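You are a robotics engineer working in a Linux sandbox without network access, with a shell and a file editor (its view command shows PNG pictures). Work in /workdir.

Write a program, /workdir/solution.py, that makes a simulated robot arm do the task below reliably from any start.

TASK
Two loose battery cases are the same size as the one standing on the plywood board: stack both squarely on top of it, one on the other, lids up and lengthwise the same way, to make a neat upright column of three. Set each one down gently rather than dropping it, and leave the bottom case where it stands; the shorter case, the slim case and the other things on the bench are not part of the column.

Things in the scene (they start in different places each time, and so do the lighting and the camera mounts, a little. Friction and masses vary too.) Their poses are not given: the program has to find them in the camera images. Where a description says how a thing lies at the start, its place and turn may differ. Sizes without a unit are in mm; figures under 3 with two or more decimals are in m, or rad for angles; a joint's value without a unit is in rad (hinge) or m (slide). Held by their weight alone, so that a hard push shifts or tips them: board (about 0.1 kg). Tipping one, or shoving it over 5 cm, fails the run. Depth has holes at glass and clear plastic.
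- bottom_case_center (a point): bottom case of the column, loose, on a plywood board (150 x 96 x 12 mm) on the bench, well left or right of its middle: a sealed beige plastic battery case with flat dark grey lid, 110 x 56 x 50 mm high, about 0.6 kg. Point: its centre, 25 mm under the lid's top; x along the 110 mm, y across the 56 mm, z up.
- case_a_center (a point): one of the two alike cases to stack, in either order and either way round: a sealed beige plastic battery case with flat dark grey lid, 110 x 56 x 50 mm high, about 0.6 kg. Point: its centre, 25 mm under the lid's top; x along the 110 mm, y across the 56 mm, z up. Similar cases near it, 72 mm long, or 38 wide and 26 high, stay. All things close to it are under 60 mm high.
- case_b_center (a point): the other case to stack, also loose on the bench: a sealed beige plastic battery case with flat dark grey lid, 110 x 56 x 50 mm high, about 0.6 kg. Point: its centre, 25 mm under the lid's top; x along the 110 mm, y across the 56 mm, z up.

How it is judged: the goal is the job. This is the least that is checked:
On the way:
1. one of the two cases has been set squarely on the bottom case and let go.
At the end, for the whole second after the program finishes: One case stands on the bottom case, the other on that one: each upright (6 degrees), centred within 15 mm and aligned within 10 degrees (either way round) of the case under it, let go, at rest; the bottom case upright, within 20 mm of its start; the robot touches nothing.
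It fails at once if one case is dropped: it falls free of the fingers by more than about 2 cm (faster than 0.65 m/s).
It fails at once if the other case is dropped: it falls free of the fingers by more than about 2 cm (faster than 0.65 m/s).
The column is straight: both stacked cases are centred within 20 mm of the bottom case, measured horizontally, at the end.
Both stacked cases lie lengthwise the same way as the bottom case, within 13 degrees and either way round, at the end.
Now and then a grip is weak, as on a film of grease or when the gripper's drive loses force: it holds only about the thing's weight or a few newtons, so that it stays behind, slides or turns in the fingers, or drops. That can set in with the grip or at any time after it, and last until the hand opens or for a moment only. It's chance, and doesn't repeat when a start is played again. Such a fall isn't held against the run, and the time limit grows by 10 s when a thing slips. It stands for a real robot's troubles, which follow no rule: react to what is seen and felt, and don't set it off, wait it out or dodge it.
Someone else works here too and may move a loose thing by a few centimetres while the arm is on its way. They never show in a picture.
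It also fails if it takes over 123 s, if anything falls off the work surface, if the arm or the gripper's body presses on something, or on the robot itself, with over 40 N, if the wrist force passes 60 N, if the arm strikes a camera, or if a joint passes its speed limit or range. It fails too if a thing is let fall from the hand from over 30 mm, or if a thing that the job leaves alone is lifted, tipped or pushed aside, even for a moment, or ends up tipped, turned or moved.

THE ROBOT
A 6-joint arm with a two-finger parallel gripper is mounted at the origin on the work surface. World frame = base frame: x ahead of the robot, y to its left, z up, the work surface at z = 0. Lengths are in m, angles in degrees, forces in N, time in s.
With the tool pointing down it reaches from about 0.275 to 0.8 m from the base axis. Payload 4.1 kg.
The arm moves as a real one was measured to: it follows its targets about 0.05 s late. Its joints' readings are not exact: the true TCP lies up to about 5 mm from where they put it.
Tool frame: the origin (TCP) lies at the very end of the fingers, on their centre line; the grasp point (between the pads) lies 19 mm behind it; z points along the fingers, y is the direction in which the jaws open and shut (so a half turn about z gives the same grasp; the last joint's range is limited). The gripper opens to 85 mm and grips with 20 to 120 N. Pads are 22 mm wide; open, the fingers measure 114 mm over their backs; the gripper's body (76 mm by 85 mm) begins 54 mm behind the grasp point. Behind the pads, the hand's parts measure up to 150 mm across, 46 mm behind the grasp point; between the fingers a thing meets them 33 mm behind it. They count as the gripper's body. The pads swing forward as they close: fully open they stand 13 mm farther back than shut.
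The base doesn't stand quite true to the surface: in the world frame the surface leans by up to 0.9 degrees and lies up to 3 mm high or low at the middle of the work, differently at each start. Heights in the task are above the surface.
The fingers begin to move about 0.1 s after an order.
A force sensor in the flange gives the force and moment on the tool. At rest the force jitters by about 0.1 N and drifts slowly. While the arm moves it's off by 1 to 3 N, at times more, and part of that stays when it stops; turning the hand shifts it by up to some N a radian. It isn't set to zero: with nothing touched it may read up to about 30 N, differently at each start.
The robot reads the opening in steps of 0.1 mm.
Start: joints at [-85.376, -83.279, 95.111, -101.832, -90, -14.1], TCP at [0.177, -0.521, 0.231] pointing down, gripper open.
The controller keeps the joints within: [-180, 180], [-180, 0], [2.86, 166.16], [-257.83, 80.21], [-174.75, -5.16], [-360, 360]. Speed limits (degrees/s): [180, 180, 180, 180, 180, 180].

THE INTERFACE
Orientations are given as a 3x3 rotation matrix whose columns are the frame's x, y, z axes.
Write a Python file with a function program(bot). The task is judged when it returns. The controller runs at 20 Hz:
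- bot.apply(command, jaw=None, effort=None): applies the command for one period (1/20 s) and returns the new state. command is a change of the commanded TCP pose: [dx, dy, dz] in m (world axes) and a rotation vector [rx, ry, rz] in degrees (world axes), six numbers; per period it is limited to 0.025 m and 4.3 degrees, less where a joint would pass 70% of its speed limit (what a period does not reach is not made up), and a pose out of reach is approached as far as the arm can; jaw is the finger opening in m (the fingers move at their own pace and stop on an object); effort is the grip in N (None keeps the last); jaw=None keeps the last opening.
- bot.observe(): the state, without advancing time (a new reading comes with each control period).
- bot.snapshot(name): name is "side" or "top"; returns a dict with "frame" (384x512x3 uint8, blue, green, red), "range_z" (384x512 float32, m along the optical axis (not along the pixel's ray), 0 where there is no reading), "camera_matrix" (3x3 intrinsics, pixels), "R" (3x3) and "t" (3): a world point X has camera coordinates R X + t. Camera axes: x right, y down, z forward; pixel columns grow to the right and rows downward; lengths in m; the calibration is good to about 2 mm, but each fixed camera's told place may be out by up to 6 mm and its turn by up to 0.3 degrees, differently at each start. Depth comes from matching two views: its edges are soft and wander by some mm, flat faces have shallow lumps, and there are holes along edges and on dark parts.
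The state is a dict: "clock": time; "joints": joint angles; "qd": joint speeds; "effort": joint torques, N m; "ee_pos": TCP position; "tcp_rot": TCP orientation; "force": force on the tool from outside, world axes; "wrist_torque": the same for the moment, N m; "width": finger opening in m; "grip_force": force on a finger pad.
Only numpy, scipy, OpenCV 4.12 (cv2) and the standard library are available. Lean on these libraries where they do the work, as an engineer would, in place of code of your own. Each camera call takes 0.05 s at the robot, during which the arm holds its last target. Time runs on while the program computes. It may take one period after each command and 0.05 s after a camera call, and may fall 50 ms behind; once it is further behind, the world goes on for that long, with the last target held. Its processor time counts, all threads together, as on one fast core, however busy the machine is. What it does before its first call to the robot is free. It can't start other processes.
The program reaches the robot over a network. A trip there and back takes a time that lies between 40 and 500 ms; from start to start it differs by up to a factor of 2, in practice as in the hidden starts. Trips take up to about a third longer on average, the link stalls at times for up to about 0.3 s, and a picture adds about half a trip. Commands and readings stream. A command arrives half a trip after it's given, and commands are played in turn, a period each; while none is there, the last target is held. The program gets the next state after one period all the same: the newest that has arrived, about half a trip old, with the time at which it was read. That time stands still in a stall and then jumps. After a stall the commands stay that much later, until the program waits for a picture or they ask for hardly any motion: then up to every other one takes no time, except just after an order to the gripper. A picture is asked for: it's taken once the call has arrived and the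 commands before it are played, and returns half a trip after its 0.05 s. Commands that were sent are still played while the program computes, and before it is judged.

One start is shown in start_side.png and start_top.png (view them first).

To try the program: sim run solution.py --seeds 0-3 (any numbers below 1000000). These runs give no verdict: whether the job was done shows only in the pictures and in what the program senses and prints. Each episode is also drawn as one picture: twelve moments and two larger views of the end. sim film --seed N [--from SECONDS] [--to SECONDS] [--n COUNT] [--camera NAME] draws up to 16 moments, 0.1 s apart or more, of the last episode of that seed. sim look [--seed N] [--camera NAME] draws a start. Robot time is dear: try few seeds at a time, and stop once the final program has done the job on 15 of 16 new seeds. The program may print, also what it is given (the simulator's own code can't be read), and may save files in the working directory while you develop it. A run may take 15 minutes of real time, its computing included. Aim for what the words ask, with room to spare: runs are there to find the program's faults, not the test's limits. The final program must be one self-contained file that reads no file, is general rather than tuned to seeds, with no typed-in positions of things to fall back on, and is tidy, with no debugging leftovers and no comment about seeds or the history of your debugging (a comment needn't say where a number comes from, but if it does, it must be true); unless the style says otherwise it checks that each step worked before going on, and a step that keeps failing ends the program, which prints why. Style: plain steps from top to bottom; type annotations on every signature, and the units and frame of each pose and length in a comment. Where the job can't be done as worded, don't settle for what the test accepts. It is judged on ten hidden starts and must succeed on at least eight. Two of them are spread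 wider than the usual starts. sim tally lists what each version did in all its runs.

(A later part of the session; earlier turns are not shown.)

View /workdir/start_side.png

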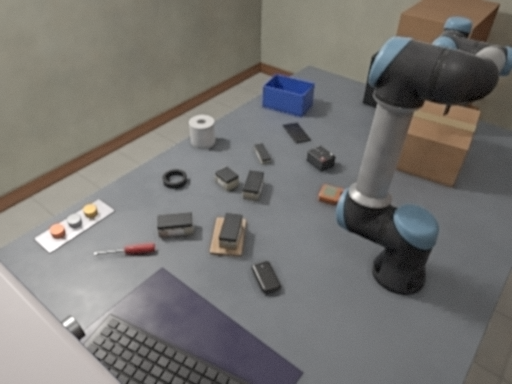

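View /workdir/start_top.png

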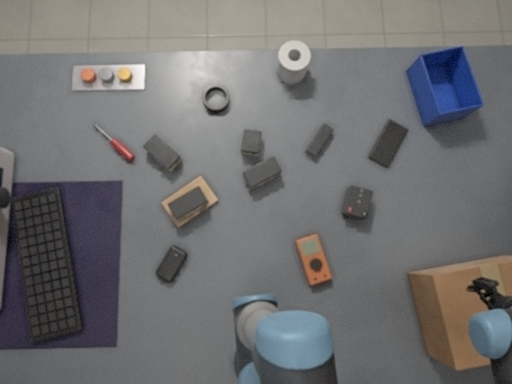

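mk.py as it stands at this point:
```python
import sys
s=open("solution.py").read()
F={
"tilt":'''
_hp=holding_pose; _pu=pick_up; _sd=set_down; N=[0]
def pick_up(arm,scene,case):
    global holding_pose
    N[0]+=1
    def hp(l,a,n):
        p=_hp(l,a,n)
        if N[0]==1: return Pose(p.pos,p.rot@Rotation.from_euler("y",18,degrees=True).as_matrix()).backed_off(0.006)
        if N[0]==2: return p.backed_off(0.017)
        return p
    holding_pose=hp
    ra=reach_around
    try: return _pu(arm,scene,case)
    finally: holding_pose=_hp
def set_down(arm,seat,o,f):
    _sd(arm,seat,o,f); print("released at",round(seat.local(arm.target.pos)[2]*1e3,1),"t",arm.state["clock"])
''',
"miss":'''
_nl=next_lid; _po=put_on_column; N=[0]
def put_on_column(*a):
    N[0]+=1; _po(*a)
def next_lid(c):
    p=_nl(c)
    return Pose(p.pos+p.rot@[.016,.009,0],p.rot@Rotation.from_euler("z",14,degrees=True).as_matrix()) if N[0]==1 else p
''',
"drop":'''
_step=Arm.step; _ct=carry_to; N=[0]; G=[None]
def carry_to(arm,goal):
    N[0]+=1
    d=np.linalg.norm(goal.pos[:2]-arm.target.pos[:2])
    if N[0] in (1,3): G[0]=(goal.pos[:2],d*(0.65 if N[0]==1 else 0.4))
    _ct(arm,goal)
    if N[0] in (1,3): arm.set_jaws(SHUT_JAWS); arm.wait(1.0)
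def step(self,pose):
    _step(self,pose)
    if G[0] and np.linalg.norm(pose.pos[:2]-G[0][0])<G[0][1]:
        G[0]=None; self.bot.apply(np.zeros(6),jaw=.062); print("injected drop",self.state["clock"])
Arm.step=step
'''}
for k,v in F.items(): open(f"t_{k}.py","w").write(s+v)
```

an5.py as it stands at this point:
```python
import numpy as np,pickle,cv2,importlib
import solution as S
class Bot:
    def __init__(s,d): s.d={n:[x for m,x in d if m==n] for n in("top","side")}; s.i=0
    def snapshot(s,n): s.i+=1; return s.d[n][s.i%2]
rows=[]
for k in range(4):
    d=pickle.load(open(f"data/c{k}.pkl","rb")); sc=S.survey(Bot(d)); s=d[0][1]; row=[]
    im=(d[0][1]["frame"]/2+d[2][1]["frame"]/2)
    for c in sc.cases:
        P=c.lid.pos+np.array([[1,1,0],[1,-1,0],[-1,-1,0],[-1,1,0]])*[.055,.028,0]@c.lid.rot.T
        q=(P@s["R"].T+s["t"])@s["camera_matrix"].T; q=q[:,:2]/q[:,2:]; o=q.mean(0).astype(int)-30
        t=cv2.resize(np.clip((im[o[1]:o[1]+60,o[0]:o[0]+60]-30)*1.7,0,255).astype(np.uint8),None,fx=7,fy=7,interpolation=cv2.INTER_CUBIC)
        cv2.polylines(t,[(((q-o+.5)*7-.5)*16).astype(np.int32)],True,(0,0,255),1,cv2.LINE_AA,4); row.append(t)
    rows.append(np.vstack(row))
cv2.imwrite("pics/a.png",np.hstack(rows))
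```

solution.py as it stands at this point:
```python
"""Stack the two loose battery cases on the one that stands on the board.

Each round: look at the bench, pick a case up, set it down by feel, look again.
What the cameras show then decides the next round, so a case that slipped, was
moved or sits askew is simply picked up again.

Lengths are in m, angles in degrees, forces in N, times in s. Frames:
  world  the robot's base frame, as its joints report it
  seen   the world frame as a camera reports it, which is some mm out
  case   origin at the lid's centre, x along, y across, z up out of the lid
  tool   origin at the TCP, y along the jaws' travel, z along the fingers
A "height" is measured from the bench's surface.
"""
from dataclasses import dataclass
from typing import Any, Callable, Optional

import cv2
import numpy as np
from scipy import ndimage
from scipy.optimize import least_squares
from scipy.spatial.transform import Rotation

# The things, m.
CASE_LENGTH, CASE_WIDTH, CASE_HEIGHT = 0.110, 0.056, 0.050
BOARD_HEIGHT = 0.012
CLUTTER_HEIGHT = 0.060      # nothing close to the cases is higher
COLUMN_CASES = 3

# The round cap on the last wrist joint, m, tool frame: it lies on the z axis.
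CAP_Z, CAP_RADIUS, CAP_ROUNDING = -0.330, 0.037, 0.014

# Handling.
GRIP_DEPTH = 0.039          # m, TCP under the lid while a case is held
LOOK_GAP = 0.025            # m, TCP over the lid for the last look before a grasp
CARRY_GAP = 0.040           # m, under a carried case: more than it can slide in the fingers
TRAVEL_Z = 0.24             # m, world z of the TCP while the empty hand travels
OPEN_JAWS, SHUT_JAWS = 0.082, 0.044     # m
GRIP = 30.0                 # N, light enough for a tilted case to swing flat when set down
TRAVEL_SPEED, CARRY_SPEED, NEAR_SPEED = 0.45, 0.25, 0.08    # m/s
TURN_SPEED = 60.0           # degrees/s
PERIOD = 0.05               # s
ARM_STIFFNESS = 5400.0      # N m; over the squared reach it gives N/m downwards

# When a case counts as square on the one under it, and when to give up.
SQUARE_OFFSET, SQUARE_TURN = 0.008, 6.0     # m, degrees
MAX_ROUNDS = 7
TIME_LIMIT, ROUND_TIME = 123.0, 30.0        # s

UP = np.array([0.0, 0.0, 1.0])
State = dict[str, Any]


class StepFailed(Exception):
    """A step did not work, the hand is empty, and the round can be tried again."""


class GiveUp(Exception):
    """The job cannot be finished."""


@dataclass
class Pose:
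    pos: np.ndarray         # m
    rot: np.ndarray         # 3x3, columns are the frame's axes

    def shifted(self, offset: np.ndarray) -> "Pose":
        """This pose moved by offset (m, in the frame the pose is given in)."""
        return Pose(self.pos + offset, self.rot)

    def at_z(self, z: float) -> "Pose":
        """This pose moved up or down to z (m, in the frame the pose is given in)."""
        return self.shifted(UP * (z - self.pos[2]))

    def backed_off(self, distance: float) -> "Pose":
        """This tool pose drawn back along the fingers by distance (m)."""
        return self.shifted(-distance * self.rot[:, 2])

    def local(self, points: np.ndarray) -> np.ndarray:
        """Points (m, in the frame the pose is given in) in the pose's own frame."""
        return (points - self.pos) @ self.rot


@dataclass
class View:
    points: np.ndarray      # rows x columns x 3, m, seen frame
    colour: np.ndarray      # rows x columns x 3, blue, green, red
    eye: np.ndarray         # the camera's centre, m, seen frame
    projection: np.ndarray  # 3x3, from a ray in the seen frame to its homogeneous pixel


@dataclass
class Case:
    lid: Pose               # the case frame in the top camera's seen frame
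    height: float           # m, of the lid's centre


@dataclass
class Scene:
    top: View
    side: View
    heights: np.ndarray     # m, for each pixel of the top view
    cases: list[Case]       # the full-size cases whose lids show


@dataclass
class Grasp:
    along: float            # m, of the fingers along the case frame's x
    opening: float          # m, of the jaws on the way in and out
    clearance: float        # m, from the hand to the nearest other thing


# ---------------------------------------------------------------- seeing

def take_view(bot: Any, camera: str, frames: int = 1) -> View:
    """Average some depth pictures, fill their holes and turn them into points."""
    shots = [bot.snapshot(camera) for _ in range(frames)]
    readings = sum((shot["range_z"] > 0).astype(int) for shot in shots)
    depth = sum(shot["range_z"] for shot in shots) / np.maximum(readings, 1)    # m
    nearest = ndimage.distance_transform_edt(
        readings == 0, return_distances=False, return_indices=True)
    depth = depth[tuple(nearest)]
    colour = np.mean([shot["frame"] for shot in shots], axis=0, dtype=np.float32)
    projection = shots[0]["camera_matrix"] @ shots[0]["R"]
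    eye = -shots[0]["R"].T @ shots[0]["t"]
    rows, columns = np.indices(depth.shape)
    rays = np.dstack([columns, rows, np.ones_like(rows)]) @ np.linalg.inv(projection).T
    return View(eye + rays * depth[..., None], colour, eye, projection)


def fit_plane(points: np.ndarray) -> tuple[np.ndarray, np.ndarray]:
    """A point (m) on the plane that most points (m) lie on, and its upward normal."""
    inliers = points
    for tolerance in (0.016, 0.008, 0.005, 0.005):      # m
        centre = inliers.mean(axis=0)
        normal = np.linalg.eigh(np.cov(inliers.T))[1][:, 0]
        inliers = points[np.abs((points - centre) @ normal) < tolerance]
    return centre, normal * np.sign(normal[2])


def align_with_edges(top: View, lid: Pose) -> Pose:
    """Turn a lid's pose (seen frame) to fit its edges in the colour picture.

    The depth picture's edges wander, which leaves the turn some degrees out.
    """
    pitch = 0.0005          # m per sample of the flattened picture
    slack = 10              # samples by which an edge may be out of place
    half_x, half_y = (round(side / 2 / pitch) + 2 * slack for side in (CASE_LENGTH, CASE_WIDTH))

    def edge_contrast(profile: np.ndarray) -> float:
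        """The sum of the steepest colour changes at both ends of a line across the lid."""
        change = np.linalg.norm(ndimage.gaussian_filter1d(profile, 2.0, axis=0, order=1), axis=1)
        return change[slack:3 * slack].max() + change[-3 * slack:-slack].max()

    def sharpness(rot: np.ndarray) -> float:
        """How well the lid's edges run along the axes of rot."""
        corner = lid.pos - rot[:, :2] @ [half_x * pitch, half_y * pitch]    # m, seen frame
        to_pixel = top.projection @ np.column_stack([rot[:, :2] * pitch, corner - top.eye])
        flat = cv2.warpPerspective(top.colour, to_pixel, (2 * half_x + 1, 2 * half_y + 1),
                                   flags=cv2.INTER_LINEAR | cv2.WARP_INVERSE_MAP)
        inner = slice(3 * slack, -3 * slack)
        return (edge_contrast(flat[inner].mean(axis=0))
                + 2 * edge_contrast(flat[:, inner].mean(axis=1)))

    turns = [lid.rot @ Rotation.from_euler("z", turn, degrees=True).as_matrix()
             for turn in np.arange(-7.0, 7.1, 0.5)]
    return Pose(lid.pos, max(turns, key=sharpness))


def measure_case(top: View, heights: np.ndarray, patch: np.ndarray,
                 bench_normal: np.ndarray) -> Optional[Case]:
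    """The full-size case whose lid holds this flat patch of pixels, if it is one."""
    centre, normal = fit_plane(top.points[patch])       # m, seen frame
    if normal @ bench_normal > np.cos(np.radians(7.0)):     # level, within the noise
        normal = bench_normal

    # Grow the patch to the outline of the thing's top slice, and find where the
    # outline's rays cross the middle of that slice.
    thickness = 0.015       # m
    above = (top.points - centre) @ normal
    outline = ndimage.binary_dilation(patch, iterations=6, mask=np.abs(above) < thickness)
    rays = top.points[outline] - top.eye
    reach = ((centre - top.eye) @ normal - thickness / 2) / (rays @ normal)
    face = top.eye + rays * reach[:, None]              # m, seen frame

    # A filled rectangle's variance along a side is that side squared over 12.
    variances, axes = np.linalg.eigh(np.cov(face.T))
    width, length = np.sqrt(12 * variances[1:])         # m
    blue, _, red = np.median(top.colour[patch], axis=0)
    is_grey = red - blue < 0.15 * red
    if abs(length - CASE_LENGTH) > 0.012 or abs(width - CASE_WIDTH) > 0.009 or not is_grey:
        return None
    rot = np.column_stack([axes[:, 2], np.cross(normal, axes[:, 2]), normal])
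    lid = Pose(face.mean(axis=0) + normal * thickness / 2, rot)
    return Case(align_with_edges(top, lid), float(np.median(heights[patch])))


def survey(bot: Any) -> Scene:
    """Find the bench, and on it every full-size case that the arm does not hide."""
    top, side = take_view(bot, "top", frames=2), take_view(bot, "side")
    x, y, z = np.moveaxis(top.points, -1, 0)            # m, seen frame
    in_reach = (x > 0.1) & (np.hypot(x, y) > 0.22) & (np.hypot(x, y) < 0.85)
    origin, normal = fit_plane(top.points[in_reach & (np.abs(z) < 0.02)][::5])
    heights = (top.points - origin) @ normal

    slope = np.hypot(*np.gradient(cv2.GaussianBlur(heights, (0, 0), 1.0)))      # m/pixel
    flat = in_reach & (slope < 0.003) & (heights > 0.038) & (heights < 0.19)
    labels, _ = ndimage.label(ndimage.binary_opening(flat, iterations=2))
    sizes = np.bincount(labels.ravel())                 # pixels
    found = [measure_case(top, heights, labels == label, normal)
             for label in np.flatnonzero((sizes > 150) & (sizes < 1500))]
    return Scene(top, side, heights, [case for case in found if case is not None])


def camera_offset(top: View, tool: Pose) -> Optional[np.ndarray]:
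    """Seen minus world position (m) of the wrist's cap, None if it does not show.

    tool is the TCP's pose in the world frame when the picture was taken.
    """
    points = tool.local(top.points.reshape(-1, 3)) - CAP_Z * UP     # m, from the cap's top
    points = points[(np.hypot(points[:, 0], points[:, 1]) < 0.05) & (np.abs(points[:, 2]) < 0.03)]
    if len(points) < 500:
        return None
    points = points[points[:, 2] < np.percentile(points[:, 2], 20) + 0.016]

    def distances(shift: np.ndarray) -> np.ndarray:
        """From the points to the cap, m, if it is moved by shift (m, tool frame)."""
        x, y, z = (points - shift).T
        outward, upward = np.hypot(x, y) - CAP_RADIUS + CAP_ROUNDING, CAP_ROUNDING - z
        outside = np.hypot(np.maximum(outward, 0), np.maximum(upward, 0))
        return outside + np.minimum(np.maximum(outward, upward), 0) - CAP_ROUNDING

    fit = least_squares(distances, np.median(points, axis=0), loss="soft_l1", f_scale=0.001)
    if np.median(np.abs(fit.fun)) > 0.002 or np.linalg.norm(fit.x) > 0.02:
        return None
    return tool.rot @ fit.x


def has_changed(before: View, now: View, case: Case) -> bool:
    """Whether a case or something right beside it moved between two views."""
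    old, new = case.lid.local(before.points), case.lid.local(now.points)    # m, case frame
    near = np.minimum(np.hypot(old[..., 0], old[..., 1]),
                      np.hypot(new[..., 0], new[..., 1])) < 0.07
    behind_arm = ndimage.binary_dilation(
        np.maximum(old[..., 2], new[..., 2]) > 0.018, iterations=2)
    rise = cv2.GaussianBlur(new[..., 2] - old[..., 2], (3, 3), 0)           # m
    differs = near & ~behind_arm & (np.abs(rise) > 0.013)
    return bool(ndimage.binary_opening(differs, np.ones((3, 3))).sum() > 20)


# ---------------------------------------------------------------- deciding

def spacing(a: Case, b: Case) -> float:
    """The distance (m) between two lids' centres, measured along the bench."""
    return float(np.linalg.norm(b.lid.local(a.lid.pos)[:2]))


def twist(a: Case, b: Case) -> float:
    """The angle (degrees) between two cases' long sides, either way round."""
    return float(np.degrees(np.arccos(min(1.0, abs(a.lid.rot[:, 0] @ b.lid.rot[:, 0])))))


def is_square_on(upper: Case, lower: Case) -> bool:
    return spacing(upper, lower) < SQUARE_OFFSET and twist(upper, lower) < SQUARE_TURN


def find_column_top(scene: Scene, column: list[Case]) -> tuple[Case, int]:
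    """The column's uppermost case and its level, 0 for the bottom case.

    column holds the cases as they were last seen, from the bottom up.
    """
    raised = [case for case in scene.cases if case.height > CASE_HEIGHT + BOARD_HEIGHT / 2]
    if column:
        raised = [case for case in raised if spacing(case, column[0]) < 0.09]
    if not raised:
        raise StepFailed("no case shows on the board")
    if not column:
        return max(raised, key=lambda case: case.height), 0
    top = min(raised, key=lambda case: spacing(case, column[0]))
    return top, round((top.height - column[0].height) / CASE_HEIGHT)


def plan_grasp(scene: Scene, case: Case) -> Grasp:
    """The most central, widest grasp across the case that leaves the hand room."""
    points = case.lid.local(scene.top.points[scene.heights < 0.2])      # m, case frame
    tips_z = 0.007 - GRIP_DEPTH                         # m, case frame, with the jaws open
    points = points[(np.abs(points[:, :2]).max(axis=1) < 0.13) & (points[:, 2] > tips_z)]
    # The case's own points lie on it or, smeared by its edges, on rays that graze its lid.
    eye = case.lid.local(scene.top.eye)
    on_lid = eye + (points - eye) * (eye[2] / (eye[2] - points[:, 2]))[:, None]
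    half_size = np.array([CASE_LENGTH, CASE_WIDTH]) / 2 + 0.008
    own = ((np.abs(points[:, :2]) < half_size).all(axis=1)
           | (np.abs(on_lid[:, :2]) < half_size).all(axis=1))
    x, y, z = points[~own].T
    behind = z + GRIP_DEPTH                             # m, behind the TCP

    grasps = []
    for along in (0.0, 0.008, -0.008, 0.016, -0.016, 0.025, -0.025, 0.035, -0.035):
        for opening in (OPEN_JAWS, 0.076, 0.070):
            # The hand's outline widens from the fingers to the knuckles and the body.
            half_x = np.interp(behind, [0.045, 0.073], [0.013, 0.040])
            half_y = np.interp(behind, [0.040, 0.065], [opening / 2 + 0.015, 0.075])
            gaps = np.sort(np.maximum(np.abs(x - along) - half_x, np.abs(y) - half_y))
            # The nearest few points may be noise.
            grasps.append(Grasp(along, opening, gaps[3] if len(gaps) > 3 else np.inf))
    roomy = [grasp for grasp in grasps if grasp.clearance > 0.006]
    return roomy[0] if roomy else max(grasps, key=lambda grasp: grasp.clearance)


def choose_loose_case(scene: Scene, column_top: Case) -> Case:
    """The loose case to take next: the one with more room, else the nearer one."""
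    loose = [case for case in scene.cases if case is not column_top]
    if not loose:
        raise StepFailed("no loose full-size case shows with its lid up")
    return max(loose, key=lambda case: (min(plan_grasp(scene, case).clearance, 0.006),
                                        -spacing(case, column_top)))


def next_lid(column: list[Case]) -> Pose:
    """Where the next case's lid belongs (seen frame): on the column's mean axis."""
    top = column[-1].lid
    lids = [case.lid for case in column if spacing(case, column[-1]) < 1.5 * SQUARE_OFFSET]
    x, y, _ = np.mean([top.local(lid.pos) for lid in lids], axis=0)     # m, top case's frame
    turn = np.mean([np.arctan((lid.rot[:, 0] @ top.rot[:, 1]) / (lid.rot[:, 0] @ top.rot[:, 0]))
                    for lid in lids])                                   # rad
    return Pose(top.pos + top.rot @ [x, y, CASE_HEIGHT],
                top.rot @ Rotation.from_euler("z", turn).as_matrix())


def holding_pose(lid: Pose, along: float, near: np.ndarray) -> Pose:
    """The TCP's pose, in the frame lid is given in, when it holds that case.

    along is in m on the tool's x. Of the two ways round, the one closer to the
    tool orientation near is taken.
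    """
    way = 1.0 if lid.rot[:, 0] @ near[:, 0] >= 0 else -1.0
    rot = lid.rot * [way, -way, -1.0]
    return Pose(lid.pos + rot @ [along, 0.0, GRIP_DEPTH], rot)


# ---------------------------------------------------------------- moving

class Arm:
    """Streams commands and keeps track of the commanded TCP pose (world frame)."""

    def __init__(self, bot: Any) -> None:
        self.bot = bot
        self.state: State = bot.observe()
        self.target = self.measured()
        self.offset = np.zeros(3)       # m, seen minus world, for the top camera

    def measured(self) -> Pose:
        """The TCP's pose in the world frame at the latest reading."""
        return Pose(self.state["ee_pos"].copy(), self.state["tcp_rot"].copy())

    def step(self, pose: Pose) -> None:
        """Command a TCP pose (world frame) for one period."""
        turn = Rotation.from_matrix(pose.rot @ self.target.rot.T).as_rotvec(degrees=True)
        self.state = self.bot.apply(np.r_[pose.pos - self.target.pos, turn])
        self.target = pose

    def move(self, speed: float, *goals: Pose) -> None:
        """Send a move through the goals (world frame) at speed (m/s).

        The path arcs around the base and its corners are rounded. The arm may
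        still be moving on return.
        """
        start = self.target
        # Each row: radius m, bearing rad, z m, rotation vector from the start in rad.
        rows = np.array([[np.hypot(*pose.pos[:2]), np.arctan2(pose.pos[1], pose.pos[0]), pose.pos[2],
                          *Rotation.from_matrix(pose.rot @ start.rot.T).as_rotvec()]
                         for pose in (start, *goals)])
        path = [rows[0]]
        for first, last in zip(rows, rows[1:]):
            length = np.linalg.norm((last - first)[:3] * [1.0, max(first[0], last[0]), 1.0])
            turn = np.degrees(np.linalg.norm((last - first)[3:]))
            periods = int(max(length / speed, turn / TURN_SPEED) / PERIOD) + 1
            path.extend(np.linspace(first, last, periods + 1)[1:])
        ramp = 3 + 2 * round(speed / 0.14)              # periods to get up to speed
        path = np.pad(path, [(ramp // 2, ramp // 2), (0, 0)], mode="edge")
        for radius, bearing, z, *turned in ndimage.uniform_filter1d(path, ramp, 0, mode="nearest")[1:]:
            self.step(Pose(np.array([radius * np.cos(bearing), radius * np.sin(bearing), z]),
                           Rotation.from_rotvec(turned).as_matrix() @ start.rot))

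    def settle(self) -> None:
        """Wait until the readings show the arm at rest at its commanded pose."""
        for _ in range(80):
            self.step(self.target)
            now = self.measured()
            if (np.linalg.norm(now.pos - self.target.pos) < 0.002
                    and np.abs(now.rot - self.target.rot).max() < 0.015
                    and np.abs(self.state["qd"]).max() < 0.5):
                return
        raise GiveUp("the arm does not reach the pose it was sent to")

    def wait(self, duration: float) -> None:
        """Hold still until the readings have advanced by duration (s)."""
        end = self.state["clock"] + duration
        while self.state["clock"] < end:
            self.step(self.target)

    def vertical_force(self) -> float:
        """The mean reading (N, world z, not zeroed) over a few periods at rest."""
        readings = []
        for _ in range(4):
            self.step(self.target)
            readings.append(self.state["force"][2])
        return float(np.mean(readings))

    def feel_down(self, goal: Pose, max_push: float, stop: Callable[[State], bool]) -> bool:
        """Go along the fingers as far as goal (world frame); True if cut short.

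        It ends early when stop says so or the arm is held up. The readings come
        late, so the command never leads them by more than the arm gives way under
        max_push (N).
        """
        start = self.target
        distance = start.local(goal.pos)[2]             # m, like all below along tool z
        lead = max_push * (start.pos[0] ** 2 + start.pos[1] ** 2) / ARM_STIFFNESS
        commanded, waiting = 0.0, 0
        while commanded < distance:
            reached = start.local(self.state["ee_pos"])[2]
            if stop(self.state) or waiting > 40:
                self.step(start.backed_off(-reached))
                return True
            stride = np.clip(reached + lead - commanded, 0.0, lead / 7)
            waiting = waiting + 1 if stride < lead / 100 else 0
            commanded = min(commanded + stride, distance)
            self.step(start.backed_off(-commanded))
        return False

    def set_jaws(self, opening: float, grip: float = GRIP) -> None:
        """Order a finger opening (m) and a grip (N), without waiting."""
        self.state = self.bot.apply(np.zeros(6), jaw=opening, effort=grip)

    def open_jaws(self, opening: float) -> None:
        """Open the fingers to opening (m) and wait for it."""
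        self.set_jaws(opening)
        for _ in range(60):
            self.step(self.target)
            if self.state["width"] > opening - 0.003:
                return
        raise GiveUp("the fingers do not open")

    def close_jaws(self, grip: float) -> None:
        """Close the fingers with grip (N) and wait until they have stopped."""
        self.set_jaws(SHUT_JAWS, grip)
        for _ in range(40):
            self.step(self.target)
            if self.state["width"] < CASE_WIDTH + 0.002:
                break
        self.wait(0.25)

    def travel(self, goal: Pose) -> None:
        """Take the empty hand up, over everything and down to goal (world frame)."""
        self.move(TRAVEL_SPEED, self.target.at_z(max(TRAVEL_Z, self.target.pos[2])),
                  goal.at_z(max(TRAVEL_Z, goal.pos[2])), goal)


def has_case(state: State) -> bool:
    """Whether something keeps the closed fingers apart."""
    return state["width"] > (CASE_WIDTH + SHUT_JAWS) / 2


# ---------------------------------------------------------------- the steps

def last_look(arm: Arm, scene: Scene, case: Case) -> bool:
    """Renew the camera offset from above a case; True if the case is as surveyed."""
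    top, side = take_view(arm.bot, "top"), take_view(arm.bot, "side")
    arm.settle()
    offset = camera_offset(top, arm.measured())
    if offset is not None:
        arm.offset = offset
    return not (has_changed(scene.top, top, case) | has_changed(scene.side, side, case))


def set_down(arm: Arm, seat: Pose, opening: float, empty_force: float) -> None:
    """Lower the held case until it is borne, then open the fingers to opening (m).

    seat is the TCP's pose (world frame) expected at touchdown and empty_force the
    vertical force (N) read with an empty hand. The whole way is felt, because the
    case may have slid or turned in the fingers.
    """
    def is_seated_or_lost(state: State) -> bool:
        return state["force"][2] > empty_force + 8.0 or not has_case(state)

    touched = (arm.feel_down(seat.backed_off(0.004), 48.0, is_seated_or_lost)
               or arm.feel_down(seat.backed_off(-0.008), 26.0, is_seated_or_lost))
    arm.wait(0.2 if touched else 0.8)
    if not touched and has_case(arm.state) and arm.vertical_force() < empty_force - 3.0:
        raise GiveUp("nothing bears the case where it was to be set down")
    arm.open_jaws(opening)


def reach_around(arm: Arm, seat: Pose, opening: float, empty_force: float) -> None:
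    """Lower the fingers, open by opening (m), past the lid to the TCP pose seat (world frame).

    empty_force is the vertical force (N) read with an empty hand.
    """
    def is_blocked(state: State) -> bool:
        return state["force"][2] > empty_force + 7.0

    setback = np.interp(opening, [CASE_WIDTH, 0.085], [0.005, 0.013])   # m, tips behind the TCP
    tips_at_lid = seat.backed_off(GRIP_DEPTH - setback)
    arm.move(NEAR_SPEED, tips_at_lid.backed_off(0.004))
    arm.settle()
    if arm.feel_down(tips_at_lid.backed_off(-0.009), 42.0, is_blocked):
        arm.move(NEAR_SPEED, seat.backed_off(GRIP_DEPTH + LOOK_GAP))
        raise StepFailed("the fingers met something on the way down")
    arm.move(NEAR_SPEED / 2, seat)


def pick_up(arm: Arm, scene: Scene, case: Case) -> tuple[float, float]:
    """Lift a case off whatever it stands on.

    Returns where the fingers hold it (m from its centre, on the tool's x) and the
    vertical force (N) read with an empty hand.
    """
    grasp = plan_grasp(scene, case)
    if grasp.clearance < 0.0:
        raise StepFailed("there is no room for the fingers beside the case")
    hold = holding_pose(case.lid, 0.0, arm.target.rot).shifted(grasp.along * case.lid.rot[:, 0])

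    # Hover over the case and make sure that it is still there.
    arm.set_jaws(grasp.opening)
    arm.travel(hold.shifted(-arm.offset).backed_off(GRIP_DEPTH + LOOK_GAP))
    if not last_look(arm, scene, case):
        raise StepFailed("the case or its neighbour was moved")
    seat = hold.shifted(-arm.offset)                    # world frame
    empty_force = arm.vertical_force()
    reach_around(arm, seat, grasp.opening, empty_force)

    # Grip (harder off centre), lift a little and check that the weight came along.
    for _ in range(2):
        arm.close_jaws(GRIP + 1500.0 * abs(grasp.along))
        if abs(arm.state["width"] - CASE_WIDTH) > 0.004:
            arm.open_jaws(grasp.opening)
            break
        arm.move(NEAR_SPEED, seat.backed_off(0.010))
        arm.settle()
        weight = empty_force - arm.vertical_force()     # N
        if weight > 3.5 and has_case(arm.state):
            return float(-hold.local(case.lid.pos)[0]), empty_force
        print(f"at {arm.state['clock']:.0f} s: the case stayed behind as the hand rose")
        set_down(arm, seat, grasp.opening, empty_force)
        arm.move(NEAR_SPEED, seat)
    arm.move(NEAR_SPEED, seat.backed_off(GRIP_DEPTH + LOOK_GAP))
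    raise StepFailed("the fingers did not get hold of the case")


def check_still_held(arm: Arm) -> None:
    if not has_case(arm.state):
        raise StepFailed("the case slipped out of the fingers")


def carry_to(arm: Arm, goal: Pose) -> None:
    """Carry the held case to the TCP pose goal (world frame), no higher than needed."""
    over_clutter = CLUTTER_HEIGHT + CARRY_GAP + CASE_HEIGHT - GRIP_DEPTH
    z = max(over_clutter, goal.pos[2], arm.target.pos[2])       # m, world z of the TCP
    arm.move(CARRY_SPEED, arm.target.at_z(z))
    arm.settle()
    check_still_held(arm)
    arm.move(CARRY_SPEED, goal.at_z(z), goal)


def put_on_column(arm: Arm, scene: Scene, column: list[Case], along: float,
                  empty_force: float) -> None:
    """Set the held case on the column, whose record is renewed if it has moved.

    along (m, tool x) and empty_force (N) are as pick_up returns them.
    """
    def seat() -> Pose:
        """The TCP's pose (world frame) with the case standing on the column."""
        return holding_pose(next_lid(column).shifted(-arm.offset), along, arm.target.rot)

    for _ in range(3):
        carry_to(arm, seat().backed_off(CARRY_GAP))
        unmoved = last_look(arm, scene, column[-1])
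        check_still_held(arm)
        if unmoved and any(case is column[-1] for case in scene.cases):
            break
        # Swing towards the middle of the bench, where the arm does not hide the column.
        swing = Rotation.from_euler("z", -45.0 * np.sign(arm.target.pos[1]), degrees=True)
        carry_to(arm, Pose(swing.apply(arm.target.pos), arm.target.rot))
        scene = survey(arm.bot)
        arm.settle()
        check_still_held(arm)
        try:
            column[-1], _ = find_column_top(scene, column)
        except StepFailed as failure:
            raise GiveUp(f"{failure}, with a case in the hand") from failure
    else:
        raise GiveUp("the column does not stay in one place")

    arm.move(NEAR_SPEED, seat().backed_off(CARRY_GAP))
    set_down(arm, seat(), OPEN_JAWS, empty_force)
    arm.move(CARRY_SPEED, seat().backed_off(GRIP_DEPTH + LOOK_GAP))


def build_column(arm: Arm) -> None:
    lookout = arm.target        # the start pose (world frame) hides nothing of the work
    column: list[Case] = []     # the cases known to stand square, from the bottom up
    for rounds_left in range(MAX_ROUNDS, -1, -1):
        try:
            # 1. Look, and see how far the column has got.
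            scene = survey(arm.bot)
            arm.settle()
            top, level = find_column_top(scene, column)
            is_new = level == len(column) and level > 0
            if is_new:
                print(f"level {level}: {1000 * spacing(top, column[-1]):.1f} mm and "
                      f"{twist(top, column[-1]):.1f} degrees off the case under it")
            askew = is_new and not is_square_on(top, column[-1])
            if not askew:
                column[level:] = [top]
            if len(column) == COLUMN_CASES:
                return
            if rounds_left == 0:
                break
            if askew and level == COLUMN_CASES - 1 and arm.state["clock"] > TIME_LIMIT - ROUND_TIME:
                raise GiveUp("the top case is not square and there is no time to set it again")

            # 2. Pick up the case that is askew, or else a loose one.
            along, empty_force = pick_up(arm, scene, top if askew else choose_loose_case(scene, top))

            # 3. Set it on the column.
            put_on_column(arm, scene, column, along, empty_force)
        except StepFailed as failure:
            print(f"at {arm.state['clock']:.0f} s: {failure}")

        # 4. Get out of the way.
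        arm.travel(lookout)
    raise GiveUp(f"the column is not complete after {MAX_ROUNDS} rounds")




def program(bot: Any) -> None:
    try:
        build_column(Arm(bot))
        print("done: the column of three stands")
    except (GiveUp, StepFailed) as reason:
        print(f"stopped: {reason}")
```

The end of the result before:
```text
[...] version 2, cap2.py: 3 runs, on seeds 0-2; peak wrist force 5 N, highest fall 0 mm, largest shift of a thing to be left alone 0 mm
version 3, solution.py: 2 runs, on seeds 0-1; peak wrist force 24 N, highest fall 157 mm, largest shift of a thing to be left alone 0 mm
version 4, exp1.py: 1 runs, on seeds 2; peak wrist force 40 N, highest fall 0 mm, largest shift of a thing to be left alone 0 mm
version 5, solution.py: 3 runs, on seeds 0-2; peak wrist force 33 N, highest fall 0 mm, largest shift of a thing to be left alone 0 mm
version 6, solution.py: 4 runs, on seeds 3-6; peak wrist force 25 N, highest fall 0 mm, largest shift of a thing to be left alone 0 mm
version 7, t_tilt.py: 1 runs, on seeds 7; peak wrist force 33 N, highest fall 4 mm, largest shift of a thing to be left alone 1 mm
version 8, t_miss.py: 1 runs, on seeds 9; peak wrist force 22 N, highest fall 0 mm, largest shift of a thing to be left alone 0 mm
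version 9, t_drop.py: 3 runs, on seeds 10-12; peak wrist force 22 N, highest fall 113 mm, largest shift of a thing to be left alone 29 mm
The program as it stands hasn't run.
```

```bash
cd /workdir; python3 - <<'E'
s=open("solution.py").read()
def between(a,b,new):
    global s
    i=s.index(a); j=s.index(b,i); s=s[:i]+new+s[j:]
def rep(a,b):
    global s
    assert s.count(a)==1,a
    s=s.replace(a,b)
rep("CLUTTER_HEIGHT = 0.060      # nothing close to the cases is higher\n","")
rep("from scipy.spatial.transform import Rotation","from scipy.spatial import KDTree\nfrom scipy.spatial.transform import Rotation, Slerp")
rep("0.45, 0.25, 0.08","0.45, 0.22, 0.08")
rep("CARRY_GAP = 0.040 ","CARRY_GAP = 0.038 ")
rep("def holding_pose(",'''def plan_route(scene: Scene, start: Pose, goal: Pose) -> list[Pose]:
    """TCP poses (world frame) that carry a case low and, where it can, over bare bench."""
    things = scene.top.points[(scene.heights > 0.015) & (scene.heights < 0.2)][::3]     # m
    tree = KDTree(things[:, :2])
    shares = np.linspace(0.0, 1.0, 25)
    chord = (goal.pos - start.pos)[:2]                  # m
    routes = [start.pos[:2] + np.outer(shares, chord)
              + np.outer(bow * 4 * shares * (1 - shares), [-chord[1], chord[0]])
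              for bow in np.linspace(-0.45, 0.45, 13)]  # m, world x and y

    def cost(route: np.ndarray) -> float:
        """The route's length (m), weighted up over things and near the ends of the reach."""
        over_things = tree.query(route[1:])[0] < 0.055
        reach = np.linalg.norm(route[1:], axis=1)
        strained = (reach < 0.36) | (reach > 0.74)
        strides = np.linalg.norm(np.diff(route, axis=0), axis=1)
        return float(strides @ (1 + 4 * over_things + 50 * strained))

    route = min(routes, key=cost)
    # Clear whatever is near, and in any event a loose case that was put in the way.
    tallest = [things[near, 2].max(initial=CASE_HEIGHT) for near in tree.query_ball_point(route, 0.11)]
    tcp_z = np.array(tallest) + CARRY_GAP + CASE_HEIGHT - GRIP_DEPTH        # m
    rots = Slerp([0.0, 1.0], Rotation.from_matrix([start.rot, goal.rot]))(shares).as_matrix()
    return [Pose(np.r_[xy, z], rot) for xy, z, rot in zip(route, tcp_z, rots)] + [goal]


def holding_pose(''')
between("def carry_to(","def put_on_column(",'''def carry_to(arm: Arm, scene: Scene, goal: Pose) -> None:
    """Raise the held case, check that it came along and carry it to goal (TCP, world frame)."""
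    route = plan_route(scene, arm.target, goal)
    arm.move(CARRY_SPEED, route[0])
    arm.settle()
    check_still_held(arm)
    arm.move(CARRY_SPEED, *route[1:])


''')
between("    for _ in range(3):\n        carry_to","        scene = survey(arm.bot)\n        arm.settle()\n        check",'''    for _ in range(3):
        # The scene does not show the column's top if the held case was standing on it.
        if any(case is column[-1] for case in scene.cases):
            carry_to(arm, scene, seat().backed_off(CARRY_GAP))
            unmoved = last_look(arm, scene, column[-1])
            check_still_held(arm)
            if unmoved:
                break
        # Swing towards the middle of the bench, where the arm does not hide the column.
        swing = Rotation.from_euler("z", -45.0 * np.sign(arm.target.pos[1]), degrees=True)
        aside = Pose(swing.apply(arm.target.pos), arm.target.rot)       # world frame
        carry_to(arm, scene, aside.at_z(seat().pos[2] + CARRY_GAP))
''')
between("        path = [rows[0]]","        ramp = ",'''        legs = np.diff(rows, axis=0)
        outer_radii = np.maximum(rows[:-1, 0], rows[1:, 0])
        lengths = np.linalg.norm([legs[:, 0], legs[:, 1] * outer_radii, legs[:, 2]], axis=0)    # m
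        turns = np.degrees(np.linalg.norm(legs[:, 3:], axis=1))
        times = np.r_[0.0, np.cumsum(np.maximum(lengths / speed, turns / TURN_SPEED))]          # s
        ticks = np.arange(0.0, times[-1] + 2 * PERIOD, PERIOD)
        path = np.column_stack([np.interp(ticks, times, values) for values in rows.T])
''')
rep('''        if abs(arm.state["width"] - CASE_WIDTH) > 0.004:
            arm.open_jaws(grasp.opening)
            break
''','''        width = arm.state["width"]                      # m
        if abs(width - CASE_WIDTH) > 0.003:
            print(f"at {arm.state['clock']:.0f} s: the fingers closed to {1000 * width:.0f} mm")
            arm.open_jaws(grasp.opening)
            break
''')
open("solution.py","w").write(s)

m=open("mk.py").read()
m=m.replace("def carry_to(arm,goal):","def carry_to(arm,scene,goal):").replace("_ct(arm,goal)","_ct(arm,scene,goal)")
m=m.replace('''Arm.step=step
''','''Arm.step=step
import pickle; _sv=survey; SC=[]
def survey(bot):
    sc=_sv(bot); SC.append((sc.top.points.astype("f4"),sc.top.colour,sc.heights.astype("f4")))
    pickle.dump(SC,open(f"data/d{int(abs(sc.top.eye[1])*1e5)}.pkl","wb")); return sc
''')
open("mk.py","w").write(m)
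E
cat > an8.py <<'E'
import numpy as np,pickle,cv2,glob,time
import solution as S
class Bot:
    def __init__(s,a,b): s.d={"top":list(a),"side":list(b)}
    def snapshot(s,n): return s.d[n].pop(0)
ims=[]
L=[(D[0][1],D[1][1]) for D in (pickle.load(open(f,"rb")) for f in glob.glob("data/s*.pkl"))]
L+=[([D[0][1],D[2][1]],[D[1][1]]) for D in (pickle.load(open(f,"rb")) for f in glob.glob("data/c*.pkl"))]
for a,b in L:
    sc=S.survey(Bot(a,b)); top,_=S.find_column_top(sc,[]); im=cv2.resize(a[0]["frame"],None,fx=1.5,fy=1.5)
    for c in sc.cases:
        if c is top: continue
        t=time.time(); r=S.plan_route(sc,S.holding_pose(c.lid,0,np.eye(3)),S.holding_pose(S.next_lid([top]),0,np.eye(3)).backed_off(.038)); print(round(time.time()-t,3),[int(p.pos[2]*1e3) for p in r][::3])
        q=(np.array([p.pos*[1,1,0]+[0,0,.04] for p in r])-sc.top.eye)@sc.top.projection.T
        cv2.polylines(im,[(q[:,:2]/q[:,2:]*1.5).astype(np.int32)],False,(0,255,0),1)
    ims.append(im[100:450,130:650])
cv2.imwrite("pics/a.png",np.vstack([np.hstack(ims[:4]),np.hstack(ims[4:8])]))
E
python3 an8.py; python3 mk.py; sim run t_drop.py --seeds 10-13
```

View /workdir/pics/a.png

```text
0.005 [103, 103, 103, 99, 99, 100, 100, 115, 115]
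0.005 [102, 102, 113, 113, 115, 115, 115, 115, 115]
0.005 [101, 101, 99, 99, 99, 99, 99, 105, 105]
0.004 [99, 99, 99, 99, 99, 104, 105, 105, 105]
0.005 [102, 102, 102, 100, 99, 99, 114, 116, 116]
0.004 [107, 107, 107, 100, 99, 99, 116, 116, 116]
0.005 [109, 109, 108, 106, 106, 106, 118, 118, 118]
0.005 [107, 107, 115, 117, 118, 118, 118, 118, 118]
0.005 [110, 110, 110, 105, 107, 107, 118, 118, 118]
0.004 [107, 107, 114, 117, 118, 118, 118, 118, 118]
0.005 [99, 99, 99, 99, 99, 99, 108, 108, 108]
0.004 [99, 99, 99, 99, 99, 108, 108, 108, 108]
0.005 [107, 107, 106, 106, 99, 99, 109, 115, 115]
0.004 [107, 107, 107, 104, 99, 99, 115, 115, 115]
0.005 [107, 107, 107, 106, 106, 106, 120, 121, 121]
0.005 [108, 108, 108, 107, 106, 120, 121, 121, 121]
seed 10: ran (106.12 s, 0.31 s of it while the program computed)
  peaks (forces smoothed over 0.04 s; joint_speed as a share of its limit): {'wrist_N': 20.99, 'joint_speed': 0.46}
  printed:
    injected drop 14.2083
    at 18 s: the case slipped out of the fingers
    level 1: 1.3 mm and 0.4 degrees off the case under it
    injected drop 66.1333
    at 70 s: the case slipped out of the fingers
    level 2: 1.1 mm and 1.3 degrees off the case under it
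    done: the column of three stands
seed 11: ran (95.13 s, 0.4 s of it while the program computed)
  peaks (forces smoothed over 0.04 s; joint_speed as a share of its limit): {'wrist_N': 21.57, 'joint_speed': 0.4}
  printed:
    injected drop 12.5583
    at 16 s: the case slipped out of the fingers
    injected drop 33.8333
    at 38 s: the case slipped out of the fingers
    level 1: 1.3 mm and 1.5 degrees off the case under it
    level 2: 2.3 mm and 1.5 degrees off the case under it
    done: the column of three stands
seed 12: ran (108.76 s, 0.38 s of it while the program computed)
  peaks (forces smoothed over 0.04 s; joint_speed as a share of its limit): {'wrist_N': 23.34, 'joint_speed': 0.51}
  printed:
    injected drop 14.425
    at 18 s: the case slipped out of the fingers
    level 1: 2.9 mm and 2.0 degrees off the case under it
    injected drop 66.6
    at 70 s: the case slipped out of the fingers
    level 2: 1.4 mm and 1.3 degrees off the case under it
    done: the column of three stands
seed 13: ran (120.32 s, 0.75 s of it while the program computed)
  peaks (forces smoothed over 0.04 s; joint_speed as a share of its limit): {'wrist_N': 7.3, 'joint_speed': 0.47}; upsets: ['case_a was moved 32 mm at 3.5 s']
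  printed:
    at 11 s: the case stayed behind as the hand rose
    injected drop 20.675
    at 24 s: the case slipped out of the fingers
    at 37 s: the fingers closed to 50 mm
    at 39 s: the fingers did not get hold of the case
    at 52 s: the fingers closed to 50 mm
    at 54 s: the fingers did not get hold of the case
    at 68 s: the fingers closed to 50 mm
    at 69 s: the fingers did not get hold of the case
    at 83 s: the fingers closed to 50 mm
    at 84 s: the fingers did not get hold of the case
    at 98 s: the fingers closed to 50 mm
    at 100 s: the fingers did not get hold of the case
    at 113 s: the fingers closed to 50 mm
    at 114 s: the fingers did not get hold of the case
    stopped: the column is not complete after 7 rounds
seed 10 drawn, picture: /workdir/pics/film_26_10.png
seed 11 drawn, picture: /workdir/pics/film_26_11.png
seed 12 drawn, picture: /workdir/pics/film_26_12.png
seed 13 drawn, picture: /workdir/pics/film_26_13.png
4 run
```

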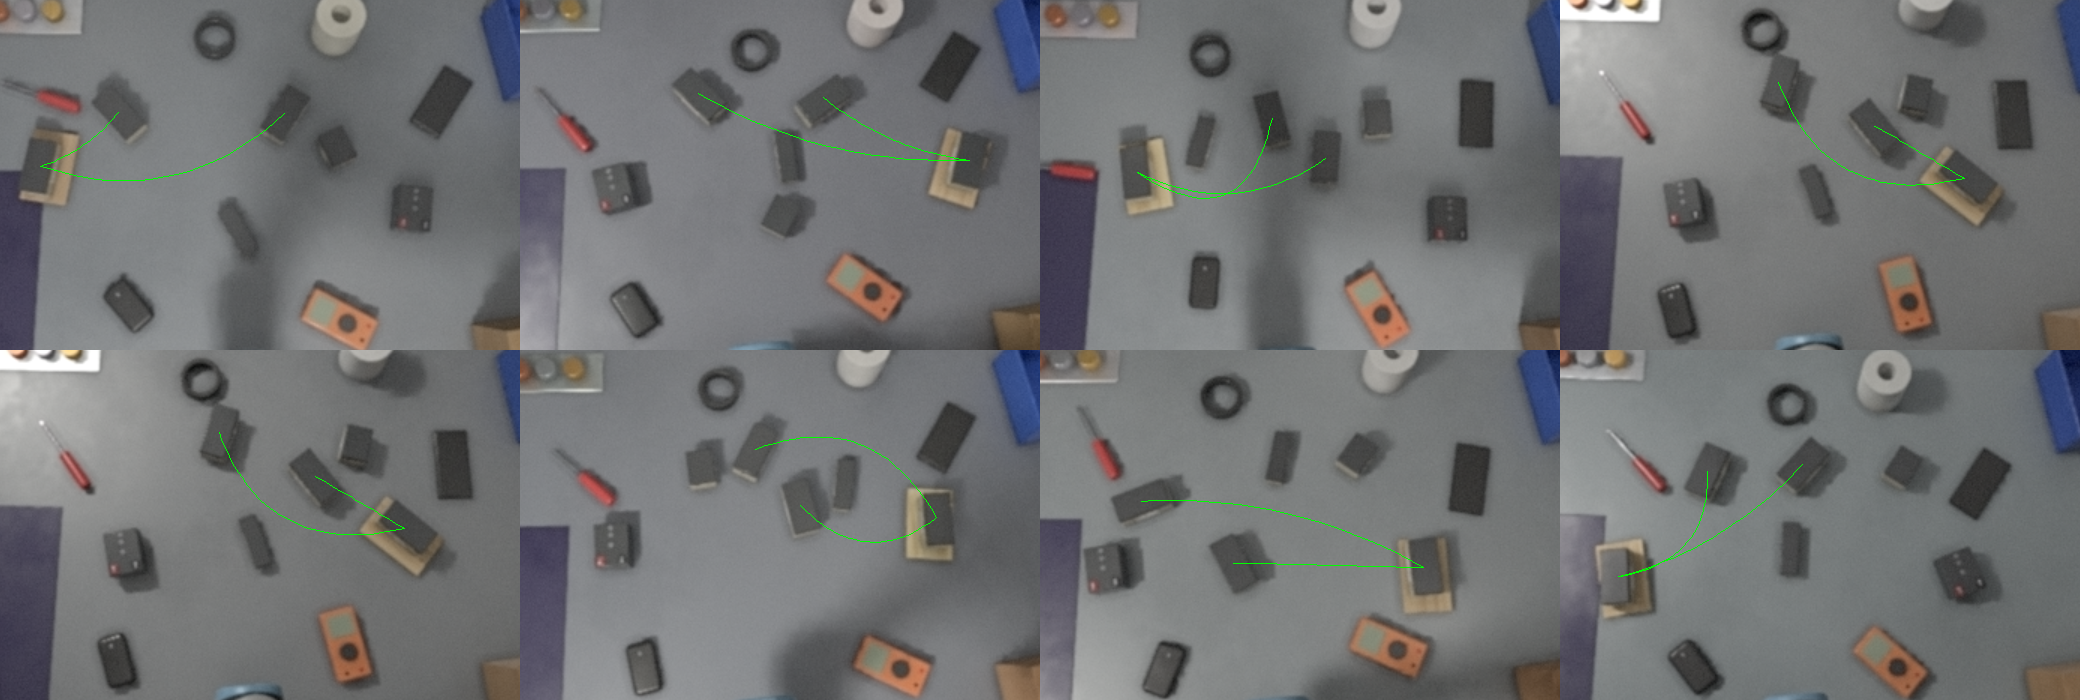

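```bash
cd /workdir; cat > an9.py <<'E'
import numpy as np,pickle,cv2,glob
import solution as S
from scipy import ndimage
ims=[]
mc=S.measure_case
def m(top,h,patch,n):
    c=mc(top,h,patch,n)
    if c:
        col=top.colour[patch]; g=col.mean(1); b=np.median(top.colour[abs(h)<.004],axis=0); md=np.median(col,axis=0)
        loc=c.lid.local(top.points); gg=top.colour.mean(2); k=(abs(loc[...,2])<.008)&(abs(loc[...,0])<.045)
        print(round(c.height*1e3),"ratio",np.round(np.percentile(g,90)/np.percentile(g,10),2),"rel",np.round(np.percentile(g,[10,50,90])/b.mean(),2),"warm",np.round(md[2]/md[0]/(b[2]/b[0]),2),"halves",[int(gg[k&(s*loc[...,1]>.012)].mean()) for s in (1,-1)])
    return c
S.measure_case=m
class Bot:
    def __init__(s,a,b): s.d={"top":list(a),"side":list(b)}
    def snapshot(s,n): return s.d[n].pop(0)
L=[([D[0][1],D[2][1]],[D[1][1]]) for D in (pickle.load(open(f,"rb")) for f in glob.glob("data/c*.pkl"))]
for a,b in L: sc=S.survey(Bot(a,b))
for f in glob.glob("data/d*.pkl"):
    D=pickle.load(open(f,"rb")); print(f)
    for P,C,H in D[2:3]:
        v=S.View(P.astype(float),C,sc.top.eye,sc.top.projection); S.take_view=lambda *a,**k:v; S.align_with_edges=lambda t,l:l; S.survey(None)
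        ims.append(cv2.resize(C[70:280,80:420].astype("u1"),None,fx=2.5,fy=2.5,interpolation=cv2.INTER_CUBIC))
cv2.imwrite("pics/a.png",np.vstack([np.hstack(ims[:2]),np.hstack(ims[2:4])]))
E
python3 an9.py
```

View /workdir/pics/a.png

```text
50 ratio 1.07 rel [0.72 0.75 0.77] warm 1.01 halves [72, 83]
49 ratio 1.08 rel [0.63 0.65 0.68] warm 1.01 halves [68, 71]
63 ratio 1.08 rel [0.6  0.63 0.65] warm 1.01 halves [62, 68]
50 ratio 1.06 rel [0.68 0.7  0.72] warm 1.05 halves [81, 85]
50 ratio 1.07 rel [0.69 0.72 0.74] warm 1.05 halves [85, 89]
62 ratio 1.09 rel [0.57 0.6  0.62] warm 1.06 halves [69, 75]
49 ratio 1.07 rel [0.62 0.65 0.67] warm 1.02 halves [78, 76]
50 ratio 1.06 rel [0.62 0.64 0.66] warm 1.02 halves [75, 77]
62 ratio 1.13 rel [0.62 0.66 0.7 ] warm 1.04 halves [76, 81]
50 ratio 1.08 rel [0.58 0.61 0.63] warm 1.04 halves [67, 69]
49 ratio 1.12 rel [0.64 0.69 0.72] warm 1.04 halves [66, 80]
61 ratio 1.18 rel [0.84 0.92 0.99] warm 1.05 halves [92, 113]
data/d3380.pkl
49 ratio 1.09 rel [0.58 0.61 0.63] warm 1.01 halves [74, 70]
111 ratio 1.1 rel [0.55 0.58 0.61] warm 1.03 halves [81, 66]
data/d185.pkl
50 ratio 1.06 rel [0.64 0.66 0.68] warm 1.02 halves [75, 77]
111 ratio 1.12 rel [0.71 0.75 0.79] warm 1.03 halves [83, 87]
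data/d1639.pkl
62 ratio 1.07 rel [0.64 0.66 0.68] warm 1.07 halves [83, 82]
data/d1068.pkl
55 ratio 2.08 rel [0.7  1.26 1.44] warm 1.19 halves [74, 108]
51 ratio 1.07 rel [0.61 0.63 0.65] warm 1.03 halves [82, 72]
62 ratio 1.1 rel [0.85 0.89 0.93] warm 1.05 halves [93, 103]
```

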